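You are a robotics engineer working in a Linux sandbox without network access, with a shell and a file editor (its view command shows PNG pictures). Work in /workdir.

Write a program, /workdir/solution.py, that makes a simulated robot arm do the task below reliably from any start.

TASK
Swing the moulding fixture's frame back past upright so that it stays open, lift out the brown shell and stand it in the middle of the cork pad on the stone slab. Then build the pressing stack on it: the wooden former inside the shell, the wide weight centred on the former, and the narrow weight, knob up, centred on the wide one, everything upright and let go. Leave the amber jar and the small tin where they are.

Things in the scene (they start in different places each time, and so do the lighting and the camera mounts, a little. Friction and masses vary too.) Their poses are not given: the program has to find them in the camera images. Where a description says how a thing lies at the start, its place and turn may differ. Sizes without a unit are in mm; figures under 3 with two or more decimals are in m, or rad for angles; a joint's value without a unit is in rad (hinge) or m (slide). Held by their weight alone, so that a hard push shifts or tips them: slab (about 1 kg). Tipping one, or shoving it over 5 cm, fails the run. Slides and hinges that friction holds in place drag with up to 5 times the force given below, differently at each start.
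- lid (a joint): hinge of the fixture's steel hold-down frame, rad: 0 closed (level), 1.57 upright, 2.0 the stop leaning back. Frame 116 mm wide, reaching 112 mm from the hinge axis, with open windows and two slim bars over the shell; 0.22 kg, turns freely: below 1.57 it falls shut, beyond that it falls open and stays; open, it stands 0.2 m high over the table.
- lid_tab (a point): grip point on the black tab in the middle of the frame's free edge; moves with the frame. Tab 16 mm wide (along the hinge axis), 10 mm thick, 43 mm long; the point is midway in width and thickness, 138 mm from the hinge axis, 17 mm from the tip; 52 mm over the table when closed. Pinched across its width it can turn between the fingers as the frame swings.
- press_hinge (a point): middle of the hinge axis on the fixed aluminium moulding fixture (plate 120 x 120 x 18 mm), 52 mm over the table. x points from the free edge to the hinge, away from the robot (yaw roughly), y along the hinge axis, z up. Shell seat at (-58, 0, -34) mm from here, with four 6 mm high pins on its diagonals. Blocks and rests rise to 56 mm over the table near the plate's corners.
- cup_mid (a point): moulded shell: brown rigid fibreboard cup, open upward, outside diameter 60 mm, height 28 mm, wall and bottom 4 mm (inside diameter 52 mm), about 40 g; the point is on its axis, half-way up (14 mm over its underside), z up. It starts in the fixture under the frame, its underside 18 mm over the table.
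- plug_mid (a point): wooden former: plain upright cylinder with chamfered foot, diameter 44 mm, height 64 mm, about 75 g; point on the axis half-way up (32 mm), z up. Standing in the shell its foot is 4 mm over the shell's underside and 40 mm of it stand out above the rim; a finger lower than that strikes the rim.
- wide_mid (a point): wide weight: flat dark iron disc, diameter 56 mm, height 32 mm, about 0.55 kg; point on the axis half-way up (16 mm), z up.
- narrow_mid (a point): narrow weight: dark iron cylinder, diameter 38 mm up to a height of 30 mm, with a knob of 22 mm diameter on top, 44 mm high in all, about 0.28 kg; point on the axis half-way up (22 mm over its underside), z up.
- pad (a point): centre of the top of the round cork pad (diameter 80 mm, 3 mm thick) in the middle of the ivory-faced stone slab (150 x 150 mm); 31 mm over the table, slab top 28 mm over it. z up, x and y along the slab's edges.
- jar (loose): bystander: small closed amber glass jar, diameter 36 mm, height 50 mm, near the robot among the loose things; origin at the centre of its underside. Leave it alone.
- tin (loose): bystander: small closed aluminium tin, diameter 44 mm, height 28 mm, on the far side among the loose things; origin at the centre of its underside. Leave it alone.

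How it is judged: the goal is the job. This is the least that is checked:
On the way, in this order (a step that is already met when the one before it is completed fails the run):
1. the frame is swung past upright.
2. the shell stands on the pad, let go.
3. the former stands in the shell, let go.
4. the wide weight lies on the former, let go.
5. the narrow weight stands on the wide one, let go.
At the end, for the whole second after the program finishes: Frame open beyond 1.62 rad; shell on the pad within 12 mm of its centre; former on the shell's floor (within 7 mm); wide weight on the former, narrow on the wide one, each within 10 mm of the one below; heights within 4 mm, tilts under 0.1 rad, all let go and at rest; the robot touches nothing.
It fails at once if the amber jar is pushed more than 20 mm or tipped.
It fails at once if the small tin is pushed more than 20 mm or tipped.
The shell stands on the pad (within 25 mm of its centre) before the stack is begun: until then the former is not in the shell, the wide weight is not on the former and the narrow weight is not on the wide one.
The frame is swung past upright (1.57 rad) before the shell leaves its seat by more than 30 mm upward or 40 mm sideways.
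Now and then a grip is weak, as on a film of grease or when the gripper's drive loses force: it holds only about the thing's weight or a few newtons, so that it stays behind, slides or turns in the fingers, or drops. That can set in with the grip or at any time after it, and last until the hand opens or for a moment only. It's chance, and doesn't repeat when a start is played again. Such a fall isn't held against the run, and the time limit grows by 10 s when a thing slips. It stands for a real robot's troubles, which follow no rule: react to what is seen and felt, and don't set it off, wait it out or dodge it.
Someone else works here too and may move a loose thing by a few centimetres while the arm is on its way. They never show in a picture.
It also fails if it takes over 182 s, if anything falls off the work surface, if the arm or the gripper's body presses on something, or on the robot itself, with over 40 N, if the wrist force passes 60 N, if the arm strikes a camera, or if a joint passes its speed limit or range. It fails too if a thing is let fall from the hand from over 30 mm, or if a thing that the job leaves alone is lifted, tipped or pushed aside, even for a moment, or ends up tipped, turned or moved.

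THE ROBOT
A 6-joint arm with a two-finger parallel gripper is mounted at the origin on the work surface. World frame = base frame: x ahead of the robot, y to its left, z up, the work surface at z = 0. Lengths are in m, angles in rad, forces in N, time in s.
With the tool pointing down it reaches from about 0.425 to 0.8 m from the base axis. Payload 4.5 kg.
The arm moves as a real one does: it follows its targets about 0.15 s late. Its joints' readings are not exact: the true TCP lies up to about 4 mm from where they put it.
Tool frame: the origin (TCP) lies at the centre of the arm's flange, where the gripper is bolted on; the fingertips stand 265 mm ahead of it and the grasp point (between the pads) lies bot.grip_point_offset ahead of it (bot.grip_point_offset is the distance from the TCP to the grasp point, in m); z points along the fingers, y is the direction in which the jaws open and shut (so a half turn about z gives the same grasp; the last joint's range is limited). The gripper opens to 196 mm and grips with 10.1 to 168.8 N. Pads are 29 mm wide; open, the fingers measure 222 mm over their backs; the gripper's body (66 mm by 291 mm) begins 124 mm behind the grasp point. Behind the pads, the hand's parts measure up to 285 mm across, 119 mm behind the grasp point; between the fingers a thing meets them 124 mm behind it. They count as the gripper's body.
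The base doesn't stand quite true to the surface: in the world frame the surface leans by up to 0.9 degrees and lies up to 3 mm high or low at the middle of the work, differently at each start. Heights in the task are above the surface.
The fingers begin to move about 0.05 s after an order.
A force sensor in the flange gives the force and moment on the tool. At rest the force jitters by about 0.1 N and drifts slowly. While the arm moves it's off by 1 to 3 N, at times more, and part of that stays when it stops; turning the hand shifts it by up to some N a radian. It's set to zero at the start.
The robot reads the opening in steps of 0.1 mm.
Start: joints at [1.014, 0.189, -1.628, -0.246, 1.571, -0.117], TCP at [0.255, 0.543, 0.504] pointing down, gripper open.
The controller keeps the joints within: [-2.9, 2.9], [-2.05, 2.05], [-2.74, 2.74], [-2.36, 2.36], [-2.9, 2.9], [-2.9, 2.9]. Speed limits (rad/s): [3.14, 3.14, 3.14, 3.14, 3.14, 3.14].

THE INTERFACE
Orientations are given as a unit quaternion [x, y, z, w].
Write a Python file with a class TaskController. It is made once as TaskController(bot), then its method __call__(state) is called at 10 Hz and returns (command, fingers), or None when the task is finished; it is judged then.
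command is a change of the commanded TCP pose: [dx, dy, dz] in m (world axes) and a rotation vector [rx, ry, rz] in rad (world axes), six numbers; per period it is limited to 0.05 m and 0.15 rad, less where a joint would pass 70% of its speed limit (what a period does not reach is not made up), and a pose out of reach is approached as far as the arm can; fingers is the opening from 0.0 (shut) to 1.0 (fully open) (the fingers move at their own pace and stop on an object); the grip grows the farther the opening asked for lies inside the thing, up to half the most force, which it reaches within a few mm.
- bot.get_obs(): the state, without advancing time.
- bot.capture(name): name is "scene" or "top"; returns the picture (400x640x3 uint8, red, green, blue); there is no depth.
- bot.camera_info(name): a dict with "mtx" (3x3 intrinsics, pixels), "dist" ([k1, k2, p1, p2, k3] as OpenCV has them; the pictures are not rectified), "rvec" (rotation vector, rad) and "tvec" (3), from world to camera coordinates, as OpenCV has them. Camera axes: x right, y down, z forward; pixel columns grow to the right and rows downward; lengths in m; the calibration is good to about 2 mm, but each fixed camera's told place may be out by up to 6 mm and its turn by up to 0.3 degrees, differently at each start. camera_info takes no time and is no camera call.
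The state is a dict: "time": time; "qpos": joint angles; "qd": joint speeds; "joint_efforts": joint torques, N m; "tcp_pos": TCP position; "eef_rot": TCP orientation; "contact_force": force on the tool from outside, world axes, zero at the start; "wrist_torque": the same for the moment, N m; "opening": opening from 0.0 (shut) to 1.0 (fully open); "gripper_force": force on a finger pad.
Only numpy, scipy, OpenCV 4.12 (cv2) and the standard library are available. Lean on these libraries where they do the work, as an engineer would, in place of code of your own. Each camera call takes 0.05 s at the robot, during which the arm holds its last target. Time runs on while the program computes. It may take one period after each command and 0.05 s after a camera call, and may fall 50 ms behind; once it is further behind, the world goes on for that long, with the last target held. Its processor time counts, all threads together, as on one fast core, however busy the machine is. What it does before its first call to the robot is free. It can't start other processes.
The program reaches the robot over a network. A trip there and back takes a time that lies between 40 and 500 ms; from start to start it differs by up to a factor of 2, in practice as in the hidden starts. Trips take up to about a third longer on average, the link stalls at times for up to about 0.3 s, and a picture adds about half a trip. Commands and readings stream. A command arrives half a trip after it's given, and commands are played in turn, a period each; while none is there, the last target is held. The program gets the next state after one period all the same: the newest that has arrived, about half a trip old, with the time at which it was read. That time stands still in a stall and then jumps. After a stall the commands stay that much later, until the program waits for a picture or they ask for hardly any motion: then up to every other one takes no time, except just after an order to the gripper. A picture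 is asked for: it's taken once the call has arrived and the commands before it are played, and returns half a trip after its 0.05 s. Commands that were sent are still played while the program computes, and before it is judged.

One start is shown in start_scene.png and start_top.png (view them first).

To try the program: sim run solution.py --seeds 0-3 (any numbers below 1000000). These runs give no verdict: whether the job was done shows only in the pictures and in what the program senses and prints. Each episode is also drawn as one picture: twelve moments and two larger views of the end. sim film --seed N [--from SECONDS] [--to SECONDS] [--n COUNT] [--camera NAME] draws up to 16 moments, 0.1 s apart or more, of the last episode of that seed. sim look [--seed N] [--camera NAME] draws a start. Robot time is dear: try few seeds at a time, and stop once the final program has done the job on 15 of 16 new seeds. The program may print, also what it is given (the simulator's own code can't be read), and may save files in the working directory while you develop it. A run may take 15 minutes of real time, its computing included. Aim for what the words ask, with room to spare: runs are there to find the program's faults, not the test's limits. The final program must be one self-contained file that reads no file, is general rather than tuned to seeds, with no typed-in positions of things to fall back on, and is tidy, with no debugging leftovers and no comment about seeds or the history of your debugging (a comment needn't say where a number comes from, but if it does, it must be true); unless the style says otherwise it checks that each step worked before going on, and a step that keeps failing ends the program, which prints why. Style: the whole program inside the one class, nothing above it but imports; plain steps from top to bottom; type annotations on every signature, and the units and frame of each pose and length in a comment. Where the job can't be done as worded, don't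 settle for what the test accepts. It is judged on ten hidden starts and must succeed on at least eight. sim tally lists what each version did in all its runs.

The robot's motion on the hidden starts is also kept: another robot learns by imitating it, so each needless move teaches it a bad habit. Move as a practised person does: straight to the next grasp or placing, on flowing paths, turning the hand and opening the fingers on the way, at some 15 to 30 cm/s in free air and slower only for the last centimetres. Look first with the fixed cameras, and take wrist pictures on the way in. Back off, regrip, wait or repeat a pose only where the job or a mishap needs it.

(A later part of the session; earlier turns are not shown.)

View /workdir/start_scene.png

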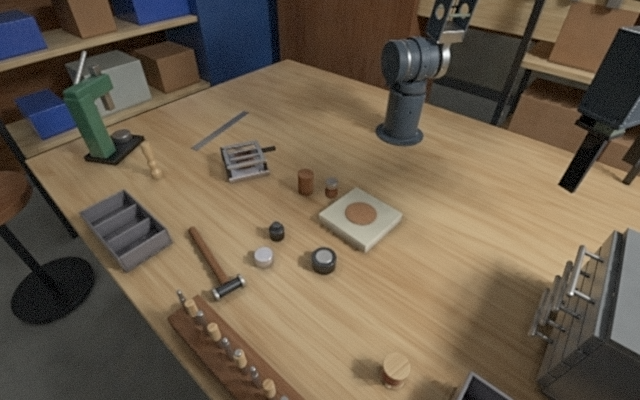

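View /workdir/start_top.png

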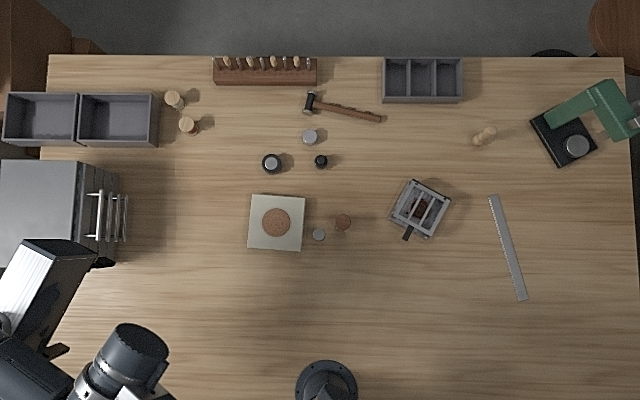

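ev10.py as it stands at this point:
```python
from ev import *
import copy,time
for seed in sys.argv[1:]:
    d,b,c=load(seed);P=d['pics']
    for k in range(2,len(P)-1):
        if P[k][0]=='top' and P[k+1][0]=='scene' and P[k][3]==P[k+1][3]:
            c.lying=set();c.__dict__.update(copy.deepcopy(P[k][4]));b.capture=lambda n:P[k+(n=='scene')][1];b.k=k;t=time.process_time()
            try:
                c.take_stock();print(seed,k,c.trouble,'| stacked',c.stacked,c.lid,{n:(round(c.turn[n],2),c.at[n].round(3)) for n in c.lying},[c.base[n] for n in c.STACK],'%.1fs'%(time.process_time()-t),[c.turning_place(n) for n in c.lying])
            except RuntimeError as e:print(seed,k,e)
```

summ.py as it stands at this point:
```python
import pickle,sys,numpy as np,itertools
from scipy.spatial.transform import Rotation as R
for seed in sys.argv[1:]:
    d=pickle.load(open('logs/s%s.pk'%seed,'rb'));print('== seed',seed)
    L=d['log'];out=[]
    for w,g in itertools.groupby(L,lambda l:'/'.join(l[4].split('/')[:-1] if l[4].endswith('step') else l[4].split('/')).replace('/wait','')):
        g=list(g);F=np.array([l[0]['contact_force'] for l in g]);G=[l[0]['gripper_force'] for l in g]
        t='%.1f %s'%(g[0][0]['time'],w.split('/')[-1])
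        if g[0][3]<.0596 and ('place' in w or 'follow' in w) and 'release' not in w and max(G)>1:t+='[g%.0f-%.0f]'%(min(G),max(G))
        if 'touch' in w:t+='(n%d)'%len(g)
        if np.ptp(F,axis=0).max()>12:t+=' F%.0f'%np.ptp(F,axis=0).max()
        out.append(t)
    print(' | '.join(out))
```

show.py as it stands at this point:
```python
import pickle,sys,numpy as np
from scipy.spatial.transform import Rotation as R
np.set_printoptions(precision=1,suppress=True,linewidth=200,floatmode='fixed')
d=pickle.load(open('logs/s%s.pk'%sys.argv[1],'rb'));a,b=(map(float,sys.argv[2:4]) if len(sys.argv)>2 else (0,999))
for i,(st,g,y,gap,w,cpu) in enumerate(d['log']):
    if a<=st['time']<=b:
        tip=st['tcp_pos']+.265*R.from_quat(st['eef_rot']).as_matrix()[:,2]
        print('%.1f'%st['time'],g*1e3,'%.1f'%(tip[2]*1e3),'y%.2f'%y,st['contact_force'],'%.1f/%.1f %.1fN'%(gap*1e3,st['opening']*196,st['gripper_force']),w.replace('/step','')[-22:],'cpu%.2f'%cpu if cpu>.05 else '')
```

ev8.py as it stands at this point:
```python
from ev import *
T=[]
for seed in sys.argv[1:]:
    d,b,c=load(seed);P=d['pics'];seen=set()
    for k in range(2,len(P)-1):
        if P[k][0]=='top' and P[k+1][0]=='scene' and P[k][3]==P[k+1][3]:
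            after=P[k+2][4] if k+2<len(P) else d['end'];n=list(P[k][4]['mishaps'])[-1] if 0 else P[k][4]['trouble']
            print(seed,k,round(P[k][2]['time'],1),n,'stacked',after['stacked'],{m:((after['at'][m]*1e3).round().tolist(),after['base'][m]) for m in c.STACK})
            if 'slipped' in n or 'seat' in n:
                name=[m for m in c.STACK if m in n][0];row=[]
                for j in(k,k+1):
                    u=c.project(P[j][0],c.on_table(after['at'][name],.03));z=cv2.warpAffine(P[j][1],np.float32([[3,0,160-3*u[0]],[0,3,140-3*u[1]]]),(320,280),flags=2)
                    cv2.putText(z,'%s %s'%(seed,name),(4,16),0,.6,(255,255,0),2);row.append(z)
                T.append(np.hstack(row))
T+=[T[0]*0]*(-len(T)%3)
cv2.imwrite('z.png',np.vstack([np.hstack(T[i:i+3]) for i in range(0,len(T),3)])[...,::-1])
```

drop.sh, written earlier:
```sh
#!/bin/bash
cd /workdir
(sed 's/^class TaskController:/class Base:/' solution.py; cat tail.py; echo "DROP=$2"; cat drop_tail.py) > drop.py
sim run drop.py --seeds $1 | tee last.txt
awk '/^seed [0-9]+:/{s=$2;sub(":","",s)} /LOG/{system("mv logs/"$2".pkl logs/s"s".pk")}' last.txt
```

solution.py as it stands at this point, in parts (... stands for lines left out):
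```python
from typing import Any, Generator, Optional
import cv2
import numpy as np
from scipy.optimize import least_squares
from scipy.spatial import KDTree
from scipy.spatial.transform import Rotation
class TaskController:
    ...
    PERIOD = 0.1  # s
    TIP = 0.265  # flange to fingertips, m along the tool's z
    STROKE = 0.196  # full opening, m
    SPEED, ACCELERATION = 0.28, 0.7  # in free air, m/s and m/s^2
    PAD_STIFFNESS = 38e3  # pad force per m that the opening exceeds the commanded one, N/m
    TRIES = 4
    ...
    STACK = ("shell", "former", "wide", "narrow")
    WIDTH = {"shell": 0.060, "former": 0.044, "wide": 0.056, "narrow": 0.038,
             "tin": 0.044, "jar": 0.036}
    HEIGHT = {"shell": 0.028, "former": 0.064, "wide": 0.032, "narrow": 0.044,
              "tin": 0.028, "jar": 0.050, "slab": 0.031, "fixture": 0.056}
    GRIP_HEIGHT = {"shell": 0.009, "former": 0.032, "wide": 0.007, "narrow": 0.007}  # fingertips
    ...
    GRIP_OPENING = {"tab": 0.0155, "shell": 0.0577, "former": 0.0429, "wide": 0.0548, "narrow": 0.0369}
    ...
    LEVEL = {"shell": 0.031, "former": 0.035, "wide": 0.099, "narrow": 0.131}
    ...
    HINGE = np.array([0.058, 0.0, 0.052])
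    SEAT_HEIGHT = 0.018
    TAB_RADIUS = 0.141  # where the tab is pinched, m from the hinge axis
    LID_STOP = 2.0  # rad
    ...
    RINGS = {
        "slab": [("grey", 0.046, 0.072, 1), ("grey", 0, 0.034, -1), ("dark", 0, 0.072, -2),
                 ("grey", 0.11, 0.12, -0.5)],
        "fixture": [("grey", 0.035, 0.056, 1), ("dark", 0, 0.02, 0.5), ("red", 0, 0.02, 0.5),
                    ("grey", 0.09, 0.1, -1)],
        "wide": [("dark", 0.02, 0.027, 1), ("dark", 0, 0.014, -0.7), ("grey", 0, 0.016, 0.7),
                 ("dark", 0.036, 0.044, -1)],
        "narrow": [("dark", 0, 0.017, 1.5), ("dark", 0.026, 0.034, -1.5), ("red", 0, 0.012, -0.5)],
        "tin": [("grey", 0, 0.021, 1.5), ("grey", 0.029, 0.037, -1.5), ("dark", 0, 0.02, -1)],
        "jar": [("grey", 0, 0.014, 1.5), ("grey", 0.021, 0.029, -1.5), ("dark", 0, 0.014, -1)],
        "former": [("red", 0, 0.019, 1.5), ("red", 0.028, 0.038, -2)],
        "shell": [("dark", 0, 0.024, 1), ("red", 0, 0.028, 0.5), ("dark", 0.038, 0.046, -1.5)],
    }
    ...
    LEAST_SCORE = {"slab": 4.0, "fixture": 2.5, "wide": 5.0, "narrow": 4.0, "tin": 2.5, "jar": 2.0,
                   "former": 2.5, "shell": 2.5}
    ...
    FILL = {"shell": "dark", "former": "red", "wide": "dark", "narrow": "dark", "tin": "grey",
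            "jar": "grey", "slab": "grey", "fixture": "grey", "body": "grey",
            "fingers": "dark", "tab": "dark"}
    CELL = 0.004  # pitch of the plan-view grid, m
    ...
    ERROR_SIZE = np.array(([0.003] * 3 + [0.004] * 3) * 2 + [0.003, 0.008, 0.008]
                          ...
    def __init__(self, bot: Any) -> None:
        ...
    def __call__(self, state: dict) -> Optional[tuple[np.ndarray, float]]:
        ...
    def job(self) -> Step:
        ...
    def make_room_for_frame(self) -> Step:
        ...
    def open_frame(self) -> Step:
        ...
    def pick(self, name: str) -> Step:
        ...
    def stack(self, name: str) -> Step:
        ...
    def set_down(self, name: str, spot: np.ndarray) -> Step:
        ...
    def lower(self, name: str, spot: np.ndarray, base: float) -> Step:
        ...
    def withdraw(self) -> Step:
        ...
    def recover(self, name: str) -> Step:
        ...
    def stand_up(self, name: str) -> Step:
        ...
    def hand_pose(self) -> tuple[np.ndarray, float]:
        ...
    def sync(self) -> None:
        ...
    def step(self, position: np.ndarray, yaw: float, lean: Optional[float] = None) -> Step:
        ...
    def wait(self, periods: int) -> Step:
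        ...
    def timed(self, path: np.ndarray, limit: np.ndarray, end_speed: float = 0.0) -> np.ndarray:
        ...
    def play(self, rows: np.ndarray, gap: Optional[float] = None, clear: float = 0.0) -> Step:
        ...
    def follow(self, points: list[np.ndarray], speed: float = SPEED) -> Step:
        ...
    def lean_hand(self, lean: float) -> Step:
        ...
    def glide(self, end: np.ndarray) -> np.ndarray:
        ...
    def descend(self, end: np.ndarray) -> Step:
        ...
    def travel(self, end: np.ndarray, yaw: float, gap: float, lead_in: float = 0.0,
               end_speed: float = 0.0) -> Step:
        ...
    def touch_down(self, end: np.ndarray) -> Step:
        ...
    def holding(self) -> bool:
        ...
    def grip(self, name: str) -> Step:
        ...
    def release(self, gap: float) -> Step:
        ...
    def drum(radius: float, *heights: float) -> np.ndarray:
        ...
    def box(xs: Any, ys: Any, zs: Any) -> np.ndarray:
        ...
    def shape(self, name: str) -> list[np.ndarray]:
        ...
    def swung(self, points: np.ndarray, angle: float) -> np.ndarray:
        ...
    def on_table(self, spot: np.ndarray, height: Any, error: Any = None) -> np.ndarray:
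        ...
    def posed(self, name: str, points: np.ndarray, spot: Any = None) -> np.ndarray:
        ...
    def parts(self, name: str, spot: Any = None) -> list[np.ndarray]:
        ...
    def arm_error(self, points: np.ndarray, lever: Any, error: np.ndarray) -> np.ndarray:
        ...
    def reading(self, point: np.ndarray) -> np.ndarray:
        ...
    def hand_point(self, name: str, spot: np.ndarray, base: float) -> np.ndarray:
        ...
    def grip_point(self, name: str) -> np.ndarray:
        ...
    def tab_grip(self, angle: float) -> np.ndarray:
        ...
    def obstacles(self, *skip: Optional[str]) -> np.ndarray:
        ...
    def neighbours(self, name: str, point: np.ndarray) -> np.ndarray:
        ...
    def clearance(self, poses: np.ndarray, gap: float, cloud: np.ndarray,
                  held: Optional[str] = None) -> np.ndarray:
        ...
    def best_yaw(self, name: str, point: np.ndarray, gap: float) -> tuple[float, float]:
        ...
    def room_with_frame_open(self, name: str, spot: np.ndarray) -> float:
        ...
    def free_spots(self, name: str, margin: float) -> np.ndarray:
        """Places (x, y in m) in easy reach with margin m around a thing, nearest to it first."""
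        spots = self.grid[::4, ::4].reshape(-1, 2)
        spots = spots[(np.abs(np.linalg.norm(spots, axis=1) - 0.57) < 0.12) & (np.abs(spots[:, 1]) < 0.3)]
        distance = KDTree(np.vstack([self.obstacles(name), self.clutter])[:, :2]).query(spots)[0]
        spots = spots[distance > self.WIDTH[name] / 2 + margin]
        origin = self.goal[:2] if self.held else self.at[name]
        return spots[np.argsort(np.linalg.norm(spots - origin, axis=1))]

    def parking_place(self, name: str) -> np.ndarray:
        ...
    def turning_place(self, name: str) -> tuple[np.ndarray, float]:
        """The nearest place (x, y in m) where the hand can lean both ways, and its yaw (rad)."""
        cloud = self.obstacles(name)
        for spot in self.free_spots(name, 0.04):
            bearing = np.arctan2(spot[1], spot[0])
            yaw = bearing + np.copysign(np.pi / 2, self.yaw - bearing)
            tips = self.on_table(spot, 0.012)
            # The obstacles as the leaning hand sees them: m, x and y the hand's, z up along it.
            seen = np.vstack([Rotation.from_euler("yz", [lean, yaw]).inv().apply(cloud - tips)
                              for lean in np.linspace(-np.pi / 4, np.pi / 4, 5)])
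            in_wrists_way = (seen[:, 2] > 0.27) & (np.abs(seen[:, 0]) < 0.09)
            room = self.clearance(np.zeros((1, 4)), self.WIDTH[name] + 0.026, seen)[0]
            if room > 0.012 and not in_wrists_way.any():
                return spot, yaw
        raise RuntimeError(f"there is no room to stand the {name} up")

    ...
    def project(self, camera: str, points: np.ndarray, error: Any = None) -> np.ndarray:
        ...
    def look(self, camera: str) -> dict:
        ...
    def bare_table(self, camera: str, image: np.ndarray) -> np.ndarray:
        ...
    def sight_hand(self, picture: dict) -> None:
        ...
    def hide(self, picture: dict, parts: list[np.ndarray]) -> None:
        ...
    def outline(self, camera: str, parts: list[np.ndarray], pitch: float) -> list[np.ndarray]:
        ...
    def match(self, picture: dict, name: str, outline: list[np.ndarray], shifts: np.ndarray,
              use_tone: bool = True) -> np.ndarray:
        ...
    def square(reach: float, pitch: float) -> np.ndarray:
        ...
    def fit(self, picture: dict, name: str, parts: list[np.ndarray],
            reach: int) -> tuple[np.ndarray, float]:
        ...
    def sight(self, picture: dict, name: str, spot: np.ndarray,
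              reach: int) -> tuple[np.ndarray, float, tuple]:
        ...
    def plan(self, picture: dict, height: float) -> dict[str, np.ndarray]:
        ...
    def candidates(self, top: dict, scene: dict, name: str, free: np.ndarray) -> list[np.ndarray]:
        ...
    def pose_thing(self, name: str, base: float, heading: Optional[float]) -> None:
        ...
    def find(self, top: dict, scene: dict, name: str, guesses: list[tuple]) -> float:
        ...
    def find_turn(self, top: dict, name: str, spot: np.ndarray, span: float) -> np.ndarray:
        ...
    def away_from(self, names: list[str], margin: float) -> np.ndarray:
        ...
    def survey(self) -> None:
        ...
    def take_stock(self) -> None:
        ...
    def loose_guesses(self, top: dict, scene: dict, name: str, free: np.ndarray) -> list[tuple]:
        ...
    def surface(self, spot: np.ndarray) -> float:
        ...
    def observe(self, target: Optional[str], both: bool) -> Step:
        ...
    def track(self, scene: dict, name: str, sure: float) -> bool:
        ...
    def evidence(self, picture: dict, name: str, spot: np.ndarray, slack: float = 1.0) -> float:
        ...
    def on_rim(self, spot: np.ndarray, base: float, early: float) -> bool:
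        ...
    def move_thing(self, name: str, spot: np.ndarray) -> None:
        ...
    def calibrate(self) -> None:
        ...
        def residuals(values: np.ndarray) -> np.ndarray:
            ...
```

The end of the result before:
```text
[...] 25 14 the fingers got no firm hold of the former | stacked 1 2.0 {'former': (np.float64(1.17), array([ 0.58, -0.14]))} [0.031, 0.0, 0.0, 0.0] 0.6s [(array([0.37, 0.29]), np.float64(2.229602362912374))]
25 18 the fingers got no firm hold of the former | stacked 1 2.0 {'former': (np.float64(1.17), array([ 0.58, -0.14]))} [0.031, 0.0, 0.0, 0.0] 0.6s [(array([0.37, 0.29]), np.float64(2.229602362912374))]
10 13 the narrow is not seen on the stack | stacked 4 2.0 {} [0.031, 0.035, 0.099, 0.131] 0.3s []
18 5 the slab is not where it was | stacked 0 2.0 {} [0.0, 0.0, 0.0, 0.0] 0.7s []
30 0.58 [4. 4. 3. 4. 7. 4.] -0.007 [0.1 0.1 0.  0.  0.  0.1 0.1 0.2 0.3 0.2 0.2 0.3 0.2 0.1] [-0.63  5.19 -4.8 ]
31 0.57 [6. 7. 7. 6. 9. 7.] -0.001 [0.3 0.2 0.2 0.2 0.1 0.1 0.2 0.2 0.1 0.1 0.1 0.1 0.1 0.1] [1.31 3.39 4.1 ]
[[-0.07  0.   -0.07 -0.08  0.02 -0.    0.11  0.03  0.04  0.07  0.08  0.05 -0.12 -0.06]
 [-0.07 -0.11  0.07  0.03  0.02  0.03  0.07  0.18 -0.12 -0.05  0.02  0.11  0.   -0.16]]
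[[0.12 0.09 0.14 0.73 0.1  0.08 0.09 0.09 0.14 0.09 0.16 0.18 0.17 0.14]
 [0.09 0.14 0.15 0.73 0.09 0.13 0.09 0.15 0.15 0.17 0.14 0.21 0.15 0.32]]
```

```bash
cd /workdir; python3 - <<'E'
exec(open('ed.py').read())
rep('''            in_wrists_way = (seen[:, 2] > 0.27) & (np.abs(seen[:, 0]) < 0.09)
''','''            inward = seen[:, 1] * np.sign(yaw - bearing) > -0.07
            in_wrists_way = inward & (seen[:, 2] > 0.28) & (np.abs(seen[:, 0]) < 0.08)
''')
rep('(np.abs(spots[:, 1]) < 0.3)','(np.abs(spots[:, 1]) < 0.24)')
save()
E
python3 ev10.py 23 25 | cut -c1-220; ./drop.sh 24 "dict(former=10)"; ./drop.sh 22 "dict(former=10,narrow=12)"
```

```text
23 4 the shell slipped out of the fingers | stacked 0 2.0 {} [0.0, 0.0, 0.0, 0.0] 0.6s []
23 10 the former slipped out of the fingers | stacked 1 2.0 {} [0.031, 0.0, 0.0, 0.0] 0.5s []
23 15 the wide slipped out of the fingers | stacked 2 2.0 {} [0.031, 0.035, 0.0, 0.0] 0.5s []
23 20 the narrow slipped out of the fingers | stacked 3 2.0 {'narrow': (np.float64(-1.38), array([ 0.54, -0.12]))} [0.031, 0.035, 0.099, 0.0] 0.3s [(array([ 0.47, -0.1 ]), np.float64(1.3684746984165936))]
23 23 the fingers got no firm hold of the narrow | stacked 3 2.0 {'narrow': (np.float64(-1.37), array([ 0.55, -0.12]))} [0.031, 0.035, 0.099, 0.0] 0.3s [(array([ 0.47, -0.1 ]), np.float64(1.3684746984165936))]
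23 26 the fingers got no firm hold of the narrow | stacked 3 2.0 {'narrow': (np.float64(-1.48), array([ 0.55, -0.12]))} [0.031, 0.035, 0.099, 0.0] 0.3s [(array([ 0.47, -0.1 ]), np.float64(1.3684746984165936))]
25 4 the shell slipped out of the fingers | stacked 0 2.0 {} [0.0, 0.0, 0.0, 0.0] 0.6s []
25 10 there is no room to stand the former up
25 14 there is no room to stand the former up
25 18 there is no room to stand the former up
seed 24: ran (48.41 s, 0.91 s of it while the program computed)
  peaks (forces smoothed over 0.04 s; joint_speed as a share of its limit): {'wrist_N': 16.31, 'joint_speed': 0.32}; upsets: ['slab was moved 35 mm at 12.5 s']
  printed:
    LOG 893385
    inject former 20.5 [0.589 0.084 0.119]
    20.9 s: the former slipped out of the fingers
    The stack is built.
seed 24 drawn, picture: /workdir/pics/film_66_24.png
1 run
seed 22: ran (76.27 s, 1.38 s of it while the program computed)
  peaks (forces smoothed over 0.04 s; joint_speed as a share of its limit): {'wrist_N': 13.22, 'joint_speed': 0.42}
  printed:
    LOG 805247
    inject former 19.4 [0.553 0.192 0.118]
    19.8 s: the former slipped out of the fingers
    27.1 s: the former slipped out of the fingers
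    inject narrow 63.7 [0.517 0.196 0.16 ]
    64.1 s: the narrow slipped out of the fingers
    The stack is built.
seed 22 drawn, picture: /workdir/pics/film_67_22.png
1 run
```

```bash
cd /workdir; python3 summ.py 22; python3 show.py 22 25.6 27.3; python3 ev8.py 22; sim film --seed 22 --from 25 --to 47 --n 16 --camera scene
```

View /workdir/pics/part_0_22.png

View /workdir/pics/film_67_22.png

```text
== seed 22
0.0 play | 4.5 observe | 4.7 play | 5.7 grip | 6.2 play[g16-17] | 8.0 open_frame | 8.2 release | 8.5 play | 10.2 grip | 10.6 play | 13.7 observe | 13.9 touch_down(n9) | 14.9 release | 15.1 play | 16.9 observe | 17.1 play | 18.0 grip | 18.5 play | 19.8 release | 20.0 play | 22.3 recover | 22.5 play | 25.8 grip | 26.3 play | 26.8 release | 27.0 lean_hand | 27.1 release | 27.2 play | 29.5 recover | 29.7 play | 33.0 grip | 33.5 play | 34.6 touch_down(n12) | 35.9 release | 36.0 lean_hand | 37.5 grip | 37.9 play[g20-23] | 38.4 lean_hand | 41.0 stand_up | 41.5 touch_down(n29) | 44.4 release | 44.5 lean_hand | 46.0 play | 47.2 observe | 47.5 play | 48.4 grip | 48.9 play | 50.1 touch_down(n15) | 51.6 release | 51.8 play | 54.1 observe | 54.3 play | 55.1 grip | 55.6 play | 57.7 touch_down(n11) | 58.8 release | 59.0 play | 61.1 observe | 61.3 play | 62.1 grip | 62.6 play | 64.1 release | 64.3 play | 66.3 recover | 66.5 play | 69.3 observe | 69.5 play | 70.3 grip | 70.9 play | 72.3 touch_down(n13) | 73.6 release | 73.9 play | 74.6 withdraw | 74.8 
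25.7 [557.1 242.8  13.8] 37.3 y1.51 [ 0.5 -1.8 -0.0] 70.0/70.0 0.0N r/stand_up/travel/play 
25.8 [557.1 242.8  13.8] 26.3 y1.51 [ 0.8 -0.5 -0.8] 70.0/70.0 0.0N ver/stand_up/grip/wait 
25.9 [557.1 242.8  13.8] 18.5 y1.51 [ 0.6 -0.3 -0.2] 42.9/70.0 0.0N ver/stand_up/grip/wait 
26.0 [557.1 242.8  13.8] 15.0 y1.51 [ 0.1 -0.6  0.2] 42.9/69.7 0.0N ver/stand_up/grip/wait 
26.1 [557.1 242.8  13.8] 14.2 y1.51 [ 0.2 -0.7  0.7] 42.9/54.7 0.0N ver/stand_up/grip/wait 
26.2 [557.1 242.8  13.8] 14.0 y1.51 [ 1.0 -0.6  0.6] 42.9/44.4 0.3N ver/stand_up/grip/wait 
26.3 [557.1 242.8  17.6] 13.9 y1.51 [ 0.0 -1.0  2.5] 42.9/43.6 25.6N r/stand_up/travel/play 
26.4 [557.1 242.8  26.0] 13.9 y1.51 [-0.5 -1.0  3.2] 42.9/43.6 26.3N r/stand_up/travel/play 
26.5 [557.1 242.8  40.9] 14.1 y1.51 [ 1.0 -0.7 -1.6] 42.9/43.8 6.3N r/stand_up/travel/play 
26.6 [557.1 242.8  60.8] 18.5 y1.51 [ 0.1 -1.6 -1.4] 42.9/43.5 2.6N r/stand_up/travel/play 
26.7 [557.2 242.1  69.2] 29.4 y1.51 [ 1.0 -0.9 -0.9] 42.9/42.9 0.0N r/stand_up/travel/play 
26.8 [557.2 242.1  69.2] 45.4 y1.51 [0.1 0.1 0.2] 70.0/42.9 0.0N recover/release/wait 
26.9 [557.2 242.1  69.2] 60.2 y1.51 [ 0.4 -0.4  2.6] 70.0/43.2 0.0N recover/release/wait 
27.0 [557.2 242.1  69.2] 66.9 y1.51 [ 0.8 -1.2  1.0] 70.0/58.3 0.0N recover/lean_hand 
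27.1 [557.2 242.1  69.2] 68.0 y1.51 [ 0.3 -0.7 -0.4] 70.0/68.5 0.0N r/recover/release/wait 
27.2 [557.2 242.1  72.5] 68.1 y1.51 [ 0.2 -0.6 -0.5] 70.0/69.8 0.0N er/recover/travel/play 
27.3 [557.0 242.3  82.6] 68.3 y1.51 [-0.1 -0.8 -0.8] 70.0/70.0 0.0N er/recover/travel/play 
22 7 22.6 the former slipped out of the fingers stacked 1 {'shell': ([577.0, 359.0], 0.031), 'former': ([556.0, 238.0], 0.0), 'wide': ([606.0, -49.0], 0.0), 'narrow': ([450.0, 16.0], 0.0)}
22 9 29.8 the former slipped out of the fingers stacked 1 {'shell': ([577.0, 359.0], 0.031), 'former': ([546.0, 214.0], 0.0), 'wide': ([606.0, -49.0], 0.0), 'narrow': ([450.0, 16.0], 0.0)}
22 15 66.6 the narrow slipped out of the fingers stacked 3 {'shell': ([576.0, 359.0], 0.031), 'former': ([576.0, 359.0], 0.035), 'wide': ([576.0, 359.0], 0.099), 'narrow': ([523.0, 188.0], 0.0)}
picture: /workdir/pics/part_1_22.png
```

```text
The path /workdir/pics/part_0_22.png does not exist. Please provide a valid path.
```

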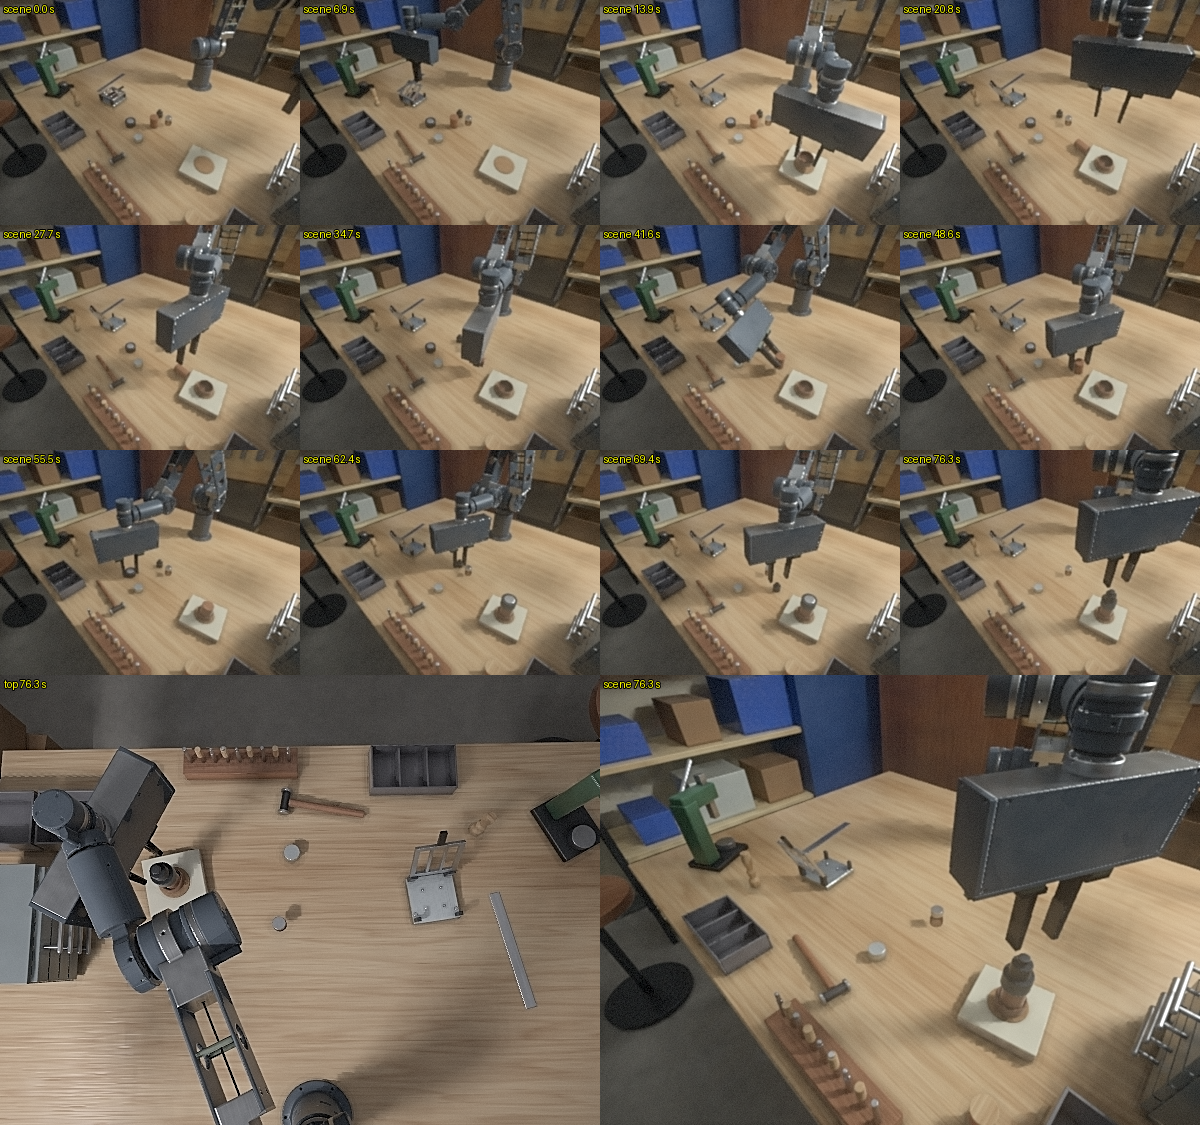

